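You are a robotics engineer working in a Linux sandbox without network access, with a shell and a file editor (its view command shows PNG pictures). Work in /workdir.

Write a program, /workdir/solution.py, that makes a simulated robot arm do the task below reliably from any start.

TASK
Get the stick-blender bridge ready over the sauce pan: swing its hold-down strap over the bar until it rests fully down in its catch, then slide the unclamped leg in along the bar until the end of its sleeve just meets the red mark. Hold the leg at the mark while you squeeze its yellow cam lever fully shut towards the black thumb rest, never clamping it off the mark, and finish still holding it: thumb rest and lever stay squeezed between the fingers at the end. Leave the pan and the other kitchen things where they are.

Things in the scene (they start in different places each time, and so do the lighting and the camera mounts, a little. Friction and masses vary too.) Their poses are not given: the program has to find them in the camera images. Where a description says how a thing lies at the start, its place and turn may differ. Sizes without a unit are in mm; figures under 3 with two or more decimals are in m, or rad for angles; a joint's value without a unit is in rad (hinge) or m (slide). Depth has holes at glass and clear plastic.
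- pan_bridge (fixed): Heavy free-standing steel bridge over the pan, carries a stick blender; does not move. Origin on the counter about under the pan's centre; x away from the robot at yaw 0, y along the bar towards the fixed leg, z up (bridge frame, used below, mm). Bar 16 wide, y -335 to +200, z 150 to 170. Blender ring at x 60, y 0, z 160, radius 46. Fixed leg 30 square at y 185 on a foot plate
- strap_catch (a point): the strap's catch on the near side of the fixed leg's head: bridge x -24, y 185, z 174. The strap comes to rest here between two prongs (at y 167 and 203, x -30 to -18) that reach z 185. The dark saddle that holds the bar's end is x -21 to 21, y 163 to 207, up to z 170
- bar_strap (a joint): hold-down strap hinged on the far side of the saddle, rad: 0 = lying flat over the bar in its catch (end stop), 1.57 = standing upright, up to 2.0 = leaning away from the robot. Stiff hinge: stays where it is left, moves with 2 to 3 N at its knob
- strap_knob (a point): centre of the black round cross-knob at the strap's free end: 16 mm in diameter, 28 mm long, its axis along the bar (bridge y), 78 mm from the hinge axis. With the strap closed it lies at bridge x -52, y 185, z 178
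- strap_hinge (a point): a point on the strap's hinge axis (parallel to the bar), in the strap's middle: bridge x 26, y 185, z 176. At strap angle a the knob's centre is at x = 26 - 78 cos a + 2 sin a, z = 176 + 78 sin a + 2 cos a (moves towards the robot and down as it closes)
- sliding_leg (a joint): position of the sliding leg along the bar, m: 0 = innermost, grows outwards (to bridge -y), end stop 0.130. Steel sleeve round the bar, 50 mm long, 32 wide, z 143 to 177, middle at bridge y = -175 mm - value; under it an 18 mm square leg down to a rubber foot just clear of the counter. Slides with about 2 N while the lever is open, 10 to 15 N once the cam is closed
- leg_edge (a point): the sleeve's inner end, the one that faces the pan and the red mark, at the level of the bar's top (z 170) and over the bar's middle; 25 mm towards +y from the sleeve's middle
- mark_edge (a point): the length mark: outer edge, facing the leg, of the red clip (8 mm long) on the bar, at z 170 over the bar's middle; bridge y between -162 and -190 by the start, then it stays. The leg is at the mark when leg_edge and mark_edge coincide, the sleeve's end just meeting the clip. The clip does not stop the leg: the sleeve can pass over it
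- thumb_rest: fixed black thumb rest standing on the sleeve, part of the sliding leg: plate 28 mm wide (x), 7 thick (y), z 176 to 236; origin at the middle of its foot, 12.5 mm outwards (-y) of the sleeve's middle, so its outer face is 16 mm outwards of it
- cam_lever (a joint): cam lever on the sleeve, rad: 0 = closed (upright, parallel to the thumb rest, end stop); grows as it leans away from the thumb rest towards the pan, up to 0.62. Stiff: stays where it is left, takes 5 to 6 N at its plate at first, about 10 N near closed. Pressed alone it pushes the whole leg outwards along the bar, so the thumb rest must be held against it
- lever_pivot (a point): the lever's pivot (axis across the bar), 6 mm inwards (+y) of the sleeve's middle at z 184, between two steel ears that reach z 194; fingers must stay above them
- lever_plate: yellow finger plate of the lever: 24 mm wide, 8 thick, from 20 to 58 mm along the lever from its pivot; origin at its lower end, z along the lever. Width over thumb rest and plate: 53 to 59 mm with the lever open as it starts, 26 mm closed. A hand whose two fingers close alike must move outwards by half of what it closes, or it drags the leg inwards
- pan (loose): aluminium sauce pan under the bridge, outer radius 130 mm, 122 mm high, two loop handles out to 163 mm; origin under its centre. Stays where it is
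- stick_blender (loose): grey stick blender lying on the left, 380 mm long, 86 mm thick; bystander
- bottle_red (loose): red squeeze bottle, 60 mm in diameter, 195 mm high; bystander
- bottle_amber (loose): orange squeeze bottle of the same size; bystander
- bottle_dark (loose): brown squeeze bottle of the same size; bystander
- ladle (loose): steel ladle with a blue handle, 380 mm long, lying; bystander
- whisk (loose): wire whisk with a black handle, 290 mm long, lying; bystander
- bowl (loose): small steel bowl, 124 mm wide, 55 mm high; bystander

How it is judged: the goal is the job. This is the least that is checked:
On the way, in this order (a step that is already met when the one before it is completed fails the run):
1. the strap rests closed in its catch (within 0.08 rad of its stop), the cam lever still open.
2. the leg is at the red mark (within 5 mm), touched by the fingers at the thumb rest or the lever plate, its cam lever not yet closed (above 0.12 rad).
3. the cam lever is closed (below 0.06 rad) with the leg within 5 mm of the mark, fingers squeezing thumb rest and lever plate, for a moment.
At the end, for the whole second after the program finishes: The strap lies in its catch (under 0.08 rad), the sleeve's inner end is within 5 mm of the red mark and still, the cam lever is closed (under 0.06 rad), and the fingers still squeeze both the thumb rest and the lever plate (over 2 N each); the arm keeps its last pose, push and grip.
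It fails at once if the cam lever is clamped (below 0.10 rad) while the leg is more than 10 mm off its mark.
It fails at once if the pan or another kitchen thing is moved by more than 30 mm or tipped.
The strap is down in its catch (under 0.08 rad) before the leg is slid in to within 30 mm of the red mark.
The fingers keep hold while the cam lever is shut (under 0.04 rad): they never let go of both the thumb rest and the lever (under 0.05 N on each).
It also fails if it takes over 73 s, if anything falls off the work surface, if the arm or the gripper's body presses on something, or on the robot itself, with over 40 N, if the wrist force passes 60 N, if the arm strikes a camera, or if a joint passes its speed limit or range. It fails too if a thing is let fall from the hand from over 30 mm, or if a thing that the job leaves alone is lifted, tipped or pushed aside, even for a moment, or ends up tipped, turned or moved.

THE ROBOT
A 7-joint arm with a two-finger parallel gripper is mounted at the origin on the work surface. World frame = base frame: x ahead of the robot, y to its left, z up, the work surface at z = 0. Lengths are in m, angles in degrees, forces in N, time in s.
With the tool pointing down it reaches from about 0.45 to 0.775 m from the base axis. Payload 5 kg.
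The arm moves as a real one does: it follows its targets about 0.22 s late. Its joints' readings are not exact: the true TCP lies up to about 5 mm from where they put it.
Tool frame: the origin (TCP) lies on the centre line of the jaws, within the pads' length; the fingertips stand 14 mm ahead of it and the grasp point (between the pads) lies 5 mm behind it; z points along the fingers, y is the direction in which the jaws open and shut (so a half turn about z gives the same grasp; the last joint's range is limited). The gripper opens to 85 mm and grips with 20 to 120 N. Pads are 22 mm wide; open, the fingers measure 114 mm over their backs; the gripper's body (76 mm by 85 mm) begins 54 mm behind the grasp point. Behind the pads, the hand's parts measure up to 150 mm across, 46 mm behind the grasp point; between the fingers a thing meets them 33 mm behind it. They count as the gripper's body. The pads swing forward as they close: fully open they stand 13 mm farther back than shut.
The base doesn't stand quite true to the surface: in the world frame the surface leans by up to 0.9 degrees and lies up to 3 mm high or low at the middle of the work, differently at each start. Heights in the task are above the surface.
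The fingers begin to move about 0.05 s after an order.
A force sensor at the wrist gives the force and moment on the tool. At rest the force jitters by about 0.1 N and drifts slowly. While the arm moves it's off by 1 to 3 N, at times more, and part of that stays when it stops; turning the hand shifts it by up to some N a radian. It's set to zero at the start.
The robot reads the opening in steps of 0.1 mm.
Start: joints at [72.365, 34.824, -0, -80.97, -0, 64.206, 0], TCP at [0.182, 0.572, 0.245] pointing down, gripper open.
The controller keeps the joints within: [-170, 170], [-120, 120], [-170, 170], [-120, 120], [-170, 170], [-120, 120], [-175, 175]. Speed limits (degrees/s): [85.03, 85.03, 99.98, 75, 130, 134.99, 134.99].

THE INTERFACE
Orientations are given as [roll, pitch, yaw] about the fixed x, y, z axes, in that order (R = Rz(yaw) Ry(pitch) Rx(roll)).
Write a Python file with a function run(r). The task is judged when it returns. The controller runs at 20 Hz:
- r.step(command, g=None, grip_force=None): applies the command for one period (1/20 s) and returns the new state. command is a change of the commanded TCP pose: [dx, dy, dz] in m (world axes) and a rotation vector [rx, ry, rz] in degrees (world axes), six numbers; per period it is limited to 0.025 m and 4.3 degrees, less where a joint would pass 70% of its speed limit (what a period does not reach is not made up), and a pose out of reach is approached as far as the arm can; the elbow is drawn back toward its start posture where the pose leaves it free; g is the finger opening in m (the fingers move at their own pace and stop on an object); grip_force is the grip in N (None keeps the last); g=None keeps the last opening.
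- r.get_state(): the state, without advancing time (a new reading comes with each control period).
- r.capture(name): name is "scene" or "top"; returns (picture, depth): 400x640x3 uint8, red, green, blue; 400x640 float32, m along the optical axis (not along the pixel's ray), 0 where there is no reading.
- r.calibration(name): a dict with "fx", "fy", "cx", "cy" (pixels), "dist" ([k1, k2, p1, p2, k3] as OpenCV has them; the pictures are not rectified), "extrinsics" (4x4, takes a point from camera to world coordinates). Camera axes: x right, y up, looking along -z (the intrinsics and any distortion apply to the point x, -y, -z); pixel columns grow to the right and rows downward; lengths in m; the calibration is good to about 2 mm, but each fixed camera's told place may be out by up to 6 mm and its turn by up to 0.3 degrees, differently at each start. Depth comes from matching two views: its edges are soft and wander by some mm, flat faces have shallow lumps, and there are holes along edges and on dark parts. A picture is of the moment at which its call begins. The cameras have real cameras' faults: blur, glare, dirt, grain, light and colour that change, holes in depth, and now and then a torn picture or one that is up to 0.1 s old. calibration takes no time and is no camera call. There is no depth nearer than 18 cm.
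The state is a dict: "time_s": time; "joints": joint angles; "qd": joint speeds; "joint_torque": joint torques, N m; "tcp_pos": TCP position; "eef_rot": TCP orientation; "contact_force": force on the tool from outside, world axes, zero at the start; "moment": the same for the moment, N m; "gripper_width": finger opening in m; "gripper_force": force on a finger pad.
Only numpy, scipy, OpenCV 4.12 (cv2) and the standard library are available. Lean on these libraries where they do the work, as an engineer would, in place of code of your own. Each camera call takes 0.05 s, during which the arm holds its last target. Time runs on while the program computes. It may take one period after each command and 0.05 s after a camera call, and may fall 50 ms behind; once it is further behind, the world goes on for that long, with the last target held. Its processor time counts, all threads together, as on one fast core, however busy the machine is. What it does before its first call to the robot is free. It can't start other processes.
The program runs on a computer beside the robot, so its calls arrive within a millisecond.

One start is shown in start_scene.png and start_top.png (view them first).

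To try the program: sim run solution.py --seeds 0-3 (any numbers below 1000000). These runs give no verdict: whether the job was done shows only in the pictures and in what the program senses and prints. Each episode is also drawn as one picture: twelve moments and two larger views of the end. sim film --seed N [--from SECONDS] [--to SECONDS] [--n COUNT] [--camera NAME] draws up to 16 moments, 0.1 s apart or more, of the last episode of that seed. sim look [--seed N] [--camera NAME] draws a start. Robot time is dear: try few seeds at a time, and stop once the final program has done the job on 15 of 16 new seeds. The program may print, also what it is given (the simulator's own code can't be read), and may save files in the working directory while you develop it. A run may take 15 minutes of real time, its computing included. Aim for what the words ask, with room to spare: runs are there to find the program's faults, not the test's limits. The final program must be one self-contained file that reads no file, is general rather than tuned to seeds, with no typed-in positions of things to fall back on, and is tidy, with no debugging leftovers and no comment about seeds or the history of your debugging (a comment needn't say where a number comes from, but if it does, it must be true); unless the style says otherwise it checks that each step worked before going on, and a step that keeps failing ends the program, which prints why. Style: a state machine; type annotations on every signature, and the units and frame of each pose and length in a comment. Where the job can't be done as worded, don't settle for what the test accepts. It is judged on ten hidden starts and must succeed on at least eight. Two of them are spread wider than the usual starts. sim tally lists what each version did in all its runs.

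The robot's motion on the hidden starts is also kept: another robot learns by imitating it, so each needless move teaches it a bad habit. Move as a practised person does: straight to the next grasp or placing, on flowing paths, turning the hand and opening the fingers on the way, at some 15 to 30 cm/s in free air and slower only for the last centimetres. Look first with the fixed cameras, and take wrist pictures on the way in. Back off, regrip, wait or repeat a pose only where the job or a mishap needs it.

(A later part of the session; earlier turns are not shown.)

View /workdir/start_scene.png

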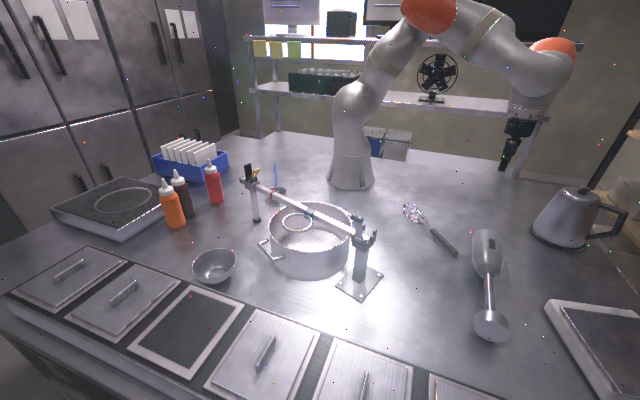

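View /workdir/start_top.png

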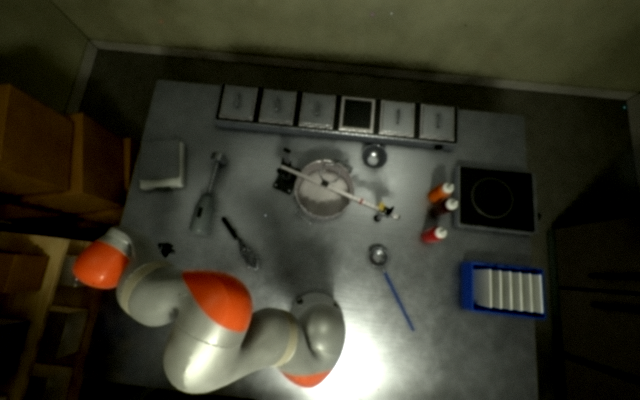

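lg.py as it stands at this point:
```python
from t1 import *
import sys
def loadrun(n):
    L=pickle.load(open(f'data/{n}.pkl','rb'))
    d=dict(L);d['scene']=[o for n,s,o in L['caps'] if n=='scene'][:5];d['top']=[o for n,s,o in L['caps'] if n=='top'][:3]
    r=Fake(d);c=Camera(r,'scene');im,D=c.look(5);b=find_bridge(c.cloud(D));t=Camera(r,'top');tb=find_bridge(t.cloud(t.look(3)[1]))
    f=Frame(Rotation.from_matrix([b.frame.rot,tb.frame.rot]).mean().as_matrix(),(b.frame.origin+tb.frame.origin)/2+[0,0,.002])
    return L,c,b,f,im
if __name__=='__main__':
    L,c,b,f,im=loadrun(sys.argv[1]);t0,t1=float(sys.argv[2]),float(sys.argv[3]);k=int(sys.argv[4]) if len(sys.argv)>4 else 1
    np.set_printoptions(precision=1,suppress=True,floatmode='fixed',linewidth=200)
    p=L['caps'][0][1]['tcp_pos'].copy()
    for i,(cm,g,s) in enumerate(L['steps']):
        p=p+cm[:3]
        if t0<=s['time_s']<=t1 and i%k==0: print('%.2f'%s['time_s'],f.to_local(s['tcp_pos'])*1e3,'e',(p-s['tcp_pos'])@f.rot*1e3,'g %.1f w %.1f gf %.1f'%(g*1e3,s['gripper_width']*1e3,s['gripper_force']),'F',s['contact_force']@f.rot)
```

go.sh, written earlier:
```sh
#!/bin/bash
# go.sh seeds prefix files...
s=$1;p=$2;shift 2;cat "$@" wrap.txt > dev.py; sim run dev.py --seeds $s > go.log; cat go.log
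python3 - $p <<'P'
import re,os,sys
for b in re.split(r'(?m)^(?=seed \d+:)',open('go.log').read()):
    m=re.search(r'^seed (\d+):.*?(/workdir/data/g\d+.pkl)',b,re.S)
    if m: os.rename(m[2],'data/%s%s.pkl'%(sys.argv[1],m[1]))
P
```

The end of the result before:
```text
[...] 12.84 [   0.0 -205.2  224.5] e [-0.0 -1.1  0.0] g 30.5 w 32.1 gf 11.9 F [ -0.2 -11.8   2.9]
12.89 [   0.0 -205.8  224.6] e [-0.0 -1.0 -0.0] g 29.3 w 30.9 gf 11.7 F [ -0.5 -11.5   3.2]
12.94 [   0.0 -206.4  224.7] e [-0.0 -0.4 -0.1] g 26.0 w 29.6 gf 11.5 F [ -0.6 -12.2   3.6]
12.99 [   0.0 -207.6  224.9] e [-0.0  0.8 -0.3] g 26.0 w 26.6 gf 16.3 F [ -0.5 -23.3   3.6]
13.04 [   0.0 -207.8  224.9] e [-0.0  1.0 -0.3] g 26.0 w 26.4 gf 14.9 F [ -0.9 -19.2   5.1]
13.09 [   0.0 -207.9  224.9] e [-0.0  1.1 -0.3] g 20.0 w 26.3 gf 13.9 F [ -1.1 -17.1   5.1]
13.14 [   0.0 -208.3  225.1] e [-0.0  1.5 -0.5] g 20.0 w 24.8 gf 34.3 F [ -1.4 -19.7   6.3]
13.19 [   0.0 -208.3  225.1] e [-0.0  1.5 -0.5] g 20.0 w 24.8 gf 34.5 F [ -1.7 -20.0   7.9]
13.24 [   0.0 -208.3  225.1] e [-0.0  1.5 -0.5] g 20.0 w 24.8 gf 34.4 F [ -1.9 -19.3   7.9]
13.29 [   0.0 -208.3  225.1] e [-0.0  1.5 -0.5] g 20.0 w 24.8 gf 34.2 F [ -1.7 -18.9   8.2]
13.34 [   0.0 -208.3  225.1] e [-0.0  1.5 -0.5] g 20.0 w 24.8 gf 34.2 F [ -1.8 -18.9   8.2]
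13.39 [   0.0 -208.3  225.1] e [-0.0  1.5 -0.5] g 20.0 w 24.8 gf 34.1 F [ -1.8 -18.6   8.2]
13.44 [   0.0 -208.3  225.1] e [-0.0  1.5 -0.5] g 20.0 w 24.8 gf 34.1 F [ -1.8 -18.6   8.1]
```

```bash
cd /workdir; cat > zv.py <<'E'
from lg import *
L,c,b,f,im=loadrun(sys.argv[1])
S=[(s,o) for n,s,o in L['caps'] if n=='scene']
T=[]
for i in map(int,sys.argv[2:]):
    I=np.mean([o[0] for s,o in S[i:i+3 if i>=0 else None]],0)
    u,v=c.project(b.frame.to_world([0,-.2,.16])).astype(int)
    I=I[v-55:v+50,u-45:u+45,::-1];T.append(cv2.resize(np.clip(I*120/I.mean(),0,255).astype('u1'),None,fx=7,fy=7,interpolation=cv2.INTER_CUBIC))
cv2.imwrite('pics/r.png',np.hstack(T))
E
python3 zv.py a2 5 8 11
```

View /workdir/pics/r.png

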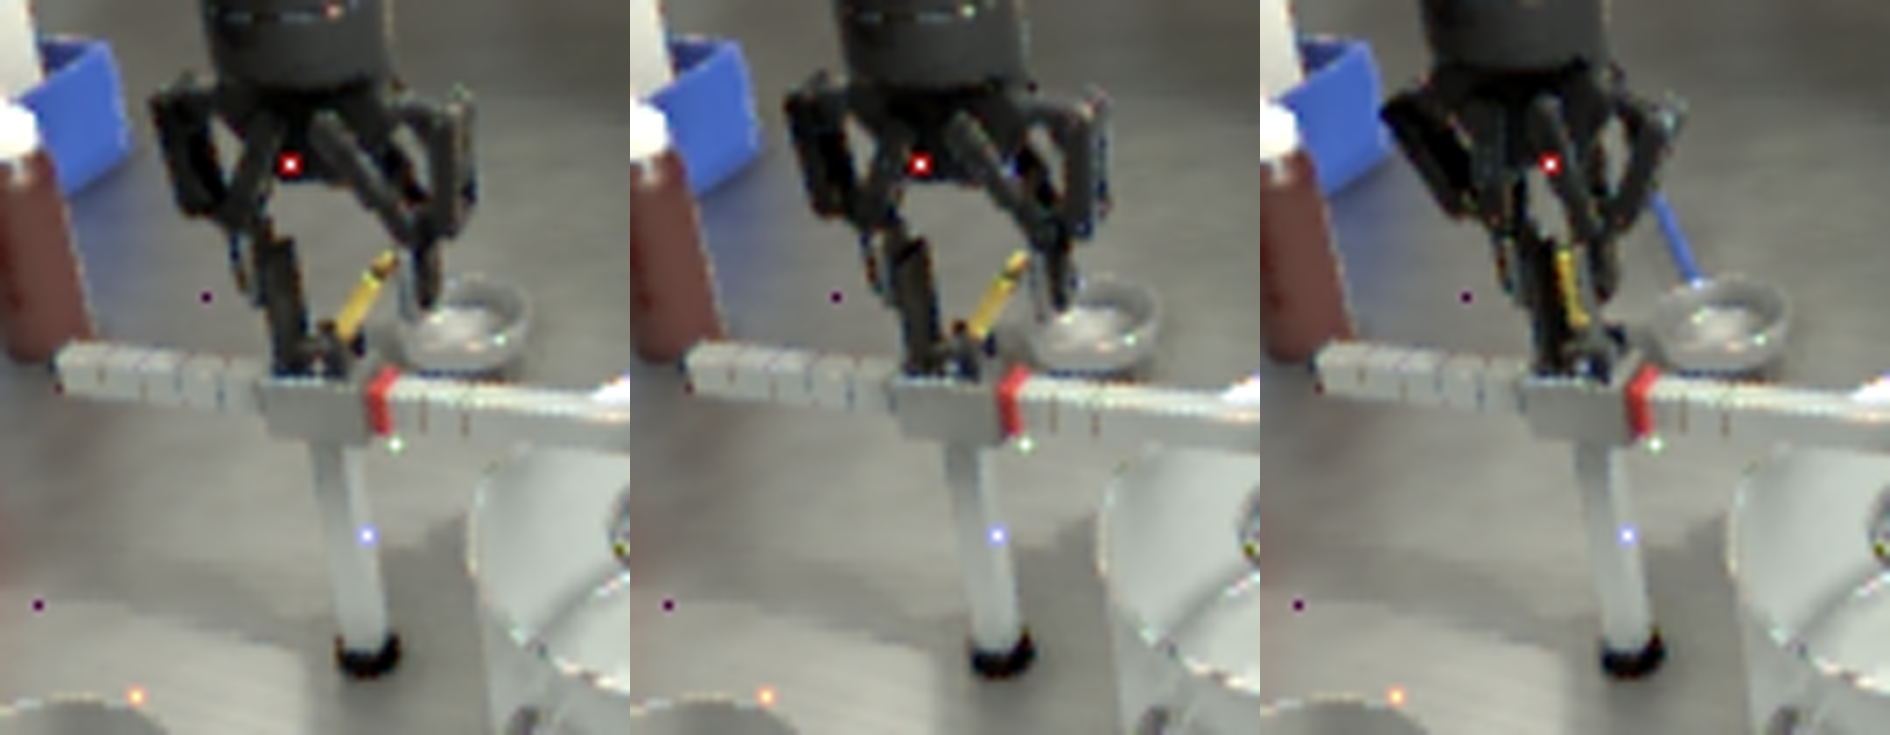

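```bash
cd /workdir; cat > exp.py <<'E'

def _slide(self):
    hand=self.hand;x,_,z,_=hand.target
    goal = self.mark_y - SLEEVE[3] + THUMB_REST[2] + SLIDE_OPENING / 2
    hand.follow([(x, goal - 0.02, z, SLIDE_OPENING, 0.08)]);hand.settle();g=self.gap(.015)
    hand.follow([(x, hand.target[1]+g - 0.005, z, SLIDE_OPENING, 0.04)]);hand.settle()
    for i in range(16):
        for k in range(7): hand.step(hand.target)
        print('%.1f gap %.1f'%(hand.pose()[1]*1e3,self.gap(0)*1e3),np.round(hand.force(),1),round(hand.state['gripper_force'],1))
        if abs(hand.force()[1])>18: break
        hand.step(hand.target+[0,.001,0,0])
    return State.DONE
Job.slide_leg=_slide
E
./go.sh 10-11 b per.py mot.py exp.py
```

```text
seed 10: stopped at 16.12 s: the program stopped with an error, or used up its computing time (16.12 s, 0.47 s of it while the program computed)
  peaks (forces smoothed over 0.04 s; joint_speed as a share of its limit): {'wrist_N': 27.04, 'joint_speed': 0.48}
  printed:
    Traceback (most recent call last):
      File "/workdir/dev.py", line 548, in run
        f='/workdir/data/g%d.pkl'%time.time_ns();print(f);pickle.dump(L,open(f,'wb'))
                                                          ~~~~~~~~~~~^^^^^^^^^^^^^^^^
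    OSError: [Errno 27] File too large
    press [-0.0520856   0.18507339  0.18832305  0.010043  ] 0.0023230489365919926
    -199.2 gap 4.8 [ 0.5 -1.8 -2.1] 1.0
    -198.2 gap 4.0 [ 0.4 -1.5 -2. ] 1.0
    -197.2 gap 2.9 [ 0.4 -1.8 -1.9] 1.0
    -196.2 gap 1.7 [ 0.5 -1.7 -1.8] 1.0
    -195.2 gap 0.8 [ 0.6 -1.9 -1.8] 1.0
    -194.2 gap -0.3 [ 0.6 -1.7 -1.9] 1.0
    -193.3 gap -1.2 [ 0.4 -2.7 -2.2] 1.6
    -193.0 gap -1.2 [  1.1 -14.5  -1.2] 7.5
    -192.8 gap -1.2 [  1.6 -26.3  -0.1] 13.3
    /workdir/data/g1799222776173109538.pkl
seed 11: ran (4.22 s, 0.37 s of it while the program computed)
  peaks (forces smoothed over 0.04 s; joint_speed as a share of its limit): {'wrist_N': 41.8, 'joint_speed': 0.26}
  printed:
    Traceback (most recent call last):
      File "/workdir/dev.py", line 545, in run
        try: _run(W())
             ~~~~^^^^^
      File "/workdir/dev.py", line 518, in run
        state = actions[state]()
      File "/workdir/dev.py", line 458, in close_strap
        if not hand.follow(path, lambda: hand.pose()[2] < top + 0.015 and hand.force()[2] > PRESS_FORCE):
               ~~~~~~~~~~~^^^^^^^^^^^^^^^^^^^^^^^^^^^^^^^^^^^^^^^^^^^^^^^^^^^^^^^^^^^^^^^^^^^^^^^^^^^^^^
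      File "/workdir/dev.py", line 360, in follow
        raise StepFailed("the hand ran into something")
    program.StepFailed: the hand ran into something
    
    /workdir/data/g1799222743508824522.pkl
seed 10 drawn, picture: /workdir/pics/film_17_10.png
seed 11 drawn, picture: /workdir/pics/film_17_11.png
2 run
```

```bash
cd /workdir; python3 lg.py b11 3.0 5; python3 lg.py a2 3.4 3.5
```

```text
3.44 [ 58.6 187.2 253.5] e [-15.9  -2.1  -0.5] g 10.0 w 10.0 gf 0.0 F [ 0.1 -0.5  0.0]
3.49 [ 55.2 186.4 253.2] e [-17.0  -1.3   0.1] g 10.0 w 10.0 gf 1.2 F [1.5 0.3 1.9]
```

```bash
cd /workdir; ls -la data/b* data/g*; python3 lg.py b11 2.3 5; python3 - <<'E'
import pickle
L=pickle.load(open('/workdir/data/b11.pkl','rb'));print([s['time_s'] for n,s,o in L['caps']],len(L['steps']))
E
sim film --seed 11 --from 2.6 --to 3.6 --n 9
```

```text
-rw-r--r-- 1 agent agent 67108864 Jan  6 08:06 data/b10.pkl
-rw-r--r-- 1 agent agent 17952454 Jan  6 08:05 data/b11.pkl
2.32 [ 46.8 249.0 288.0] e [ 25.7 -26.7  -9.6] g 10.0 w 10.0 gf 0.0 F [ 0.7 -0.7  0.2]
2.37 [ 53.2 242.8 286.5] e [ 24.2 -27.3 -13.3] g 10.0 w 10.0 gf 0.0 F [ 0.9 -0.0  0.9]
2.42 [ 59.4 236.4 284.1] e [ 21.4 -27.5 -15.9] g 10.0 w 10.0 gf 0.0 F [ 0.8 -0.5  1.6]
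2.47 [ 65.1 230.0 280.9] e [ 17.3 -26.9 -16.8] g 10.0 w 10.0 gf 0.0 F [ 0.3 -0.9  0.7]
2.52 [ 70.2 223.4 277.0] e [ 12.4 -25.5 -16.3] g 10.0 w 10.0 gf 0.0 F [0.6 0.1 1.0]
2.57 [ 74.3 217.1 273.0] e [  7.2 -24.3 -15.8] g 10.0 w 10.0 gf 0.0 F [ 0.6 -0.3  0.3]
2.62 [ 77.2 211.0 269.1] e [  2.8 -22.3 -14.6] g 10.0 w 10.0 gf 0.0 F [ 0.7 -0.4  0.4]
2.67 [ 78.9 205.2 265.3] e [ -0.5 -19.2 -12.7] g 10.0 w 10.0 gf 0.0 F [ 0.5 -0.6  0.3]
2.72 [ 79.5 200.0 261.9] e [ -3.3 -15.0  -9.9] g 10.0 w 10.0 gf 1.6 F [1.1 2.2 1.5]
2.77 [ 79.9 196.5 259.5] e [ -7.0 -11.6  -7.4] g 10.0 w 10.0 gf 12.5 F [10.2 26.0 21.2]
2.82 [ 79.9 194.6 258.3] e [0.0 2.0 1.2] g 10.0 w 10.0 gf 18.7 F [17.7 39.5 32.7]
[0.0, 0.2, 0.25, 0.3, 0.35, 0.5667, 0.6167, 0.6667, 2.8167, 2.8667] 41
picture: /workdir/pics/part_0_11.png
ls: cannot access 'data/g*': No such file or directory
```

View /workdir/pics/part_0_11.png

```bash
cd /workdir; cat > zs.py <<'E'
from lg import *
L,c,b,f,im=loadrun(sys.argv[1]);print(b.strap)
S=[(s,o) for n,s,o in L['caps'] if n=='scene'];T=[]
for i in map(int,sys.argv[2:]):
    I=S[i][1][0].astype(float);u,v=c.project(b.frame.to_world([0.02,.185,.23])).astype(int)
    I=I[v-65:v+50,u-50:u+50,::-1];I=cv2.resize((255*(I/255)**.6).astype('u1'),None,fx=7,fy=7,interpolation=cv2.INTER_CUBIC)
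    for p in (S[i][0]['tcp_pos']-[0,0,.014],b.frame.to_world([.026-.078*np.cos(b.strap),.185,.176+.078*np.sin(b.strap)])):
        q=(c.project(p)-[u-50,v-65]+.5)*7;cv2.circle(I,tuple(q.astype(int)),3,(0,255,0),-1)
    T.append(I)
cv2.imwrite('pics/r.png',np.hstack(T))
E
python3 zs.py b11 0 -1
```

View /workdir/pics/r.png

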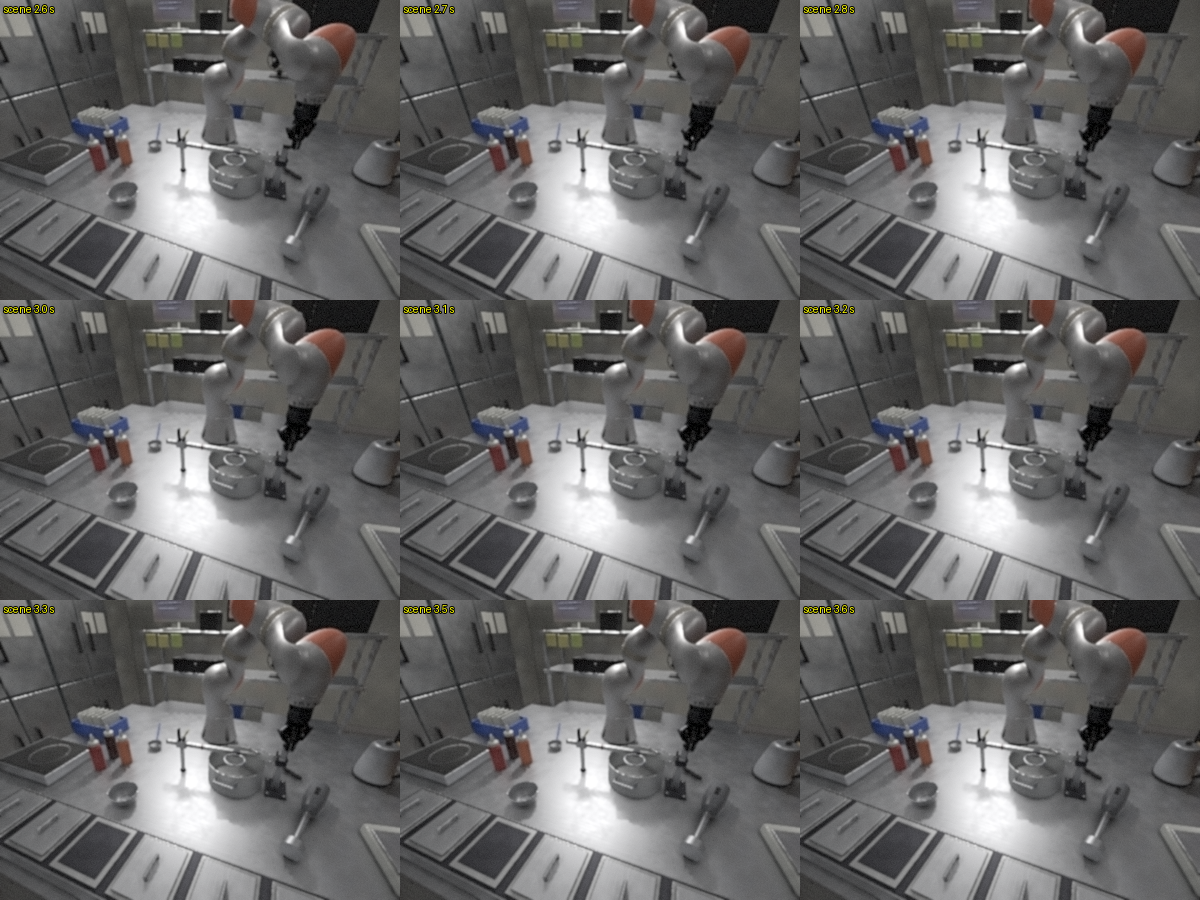

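```text
1.8006945087413073
```

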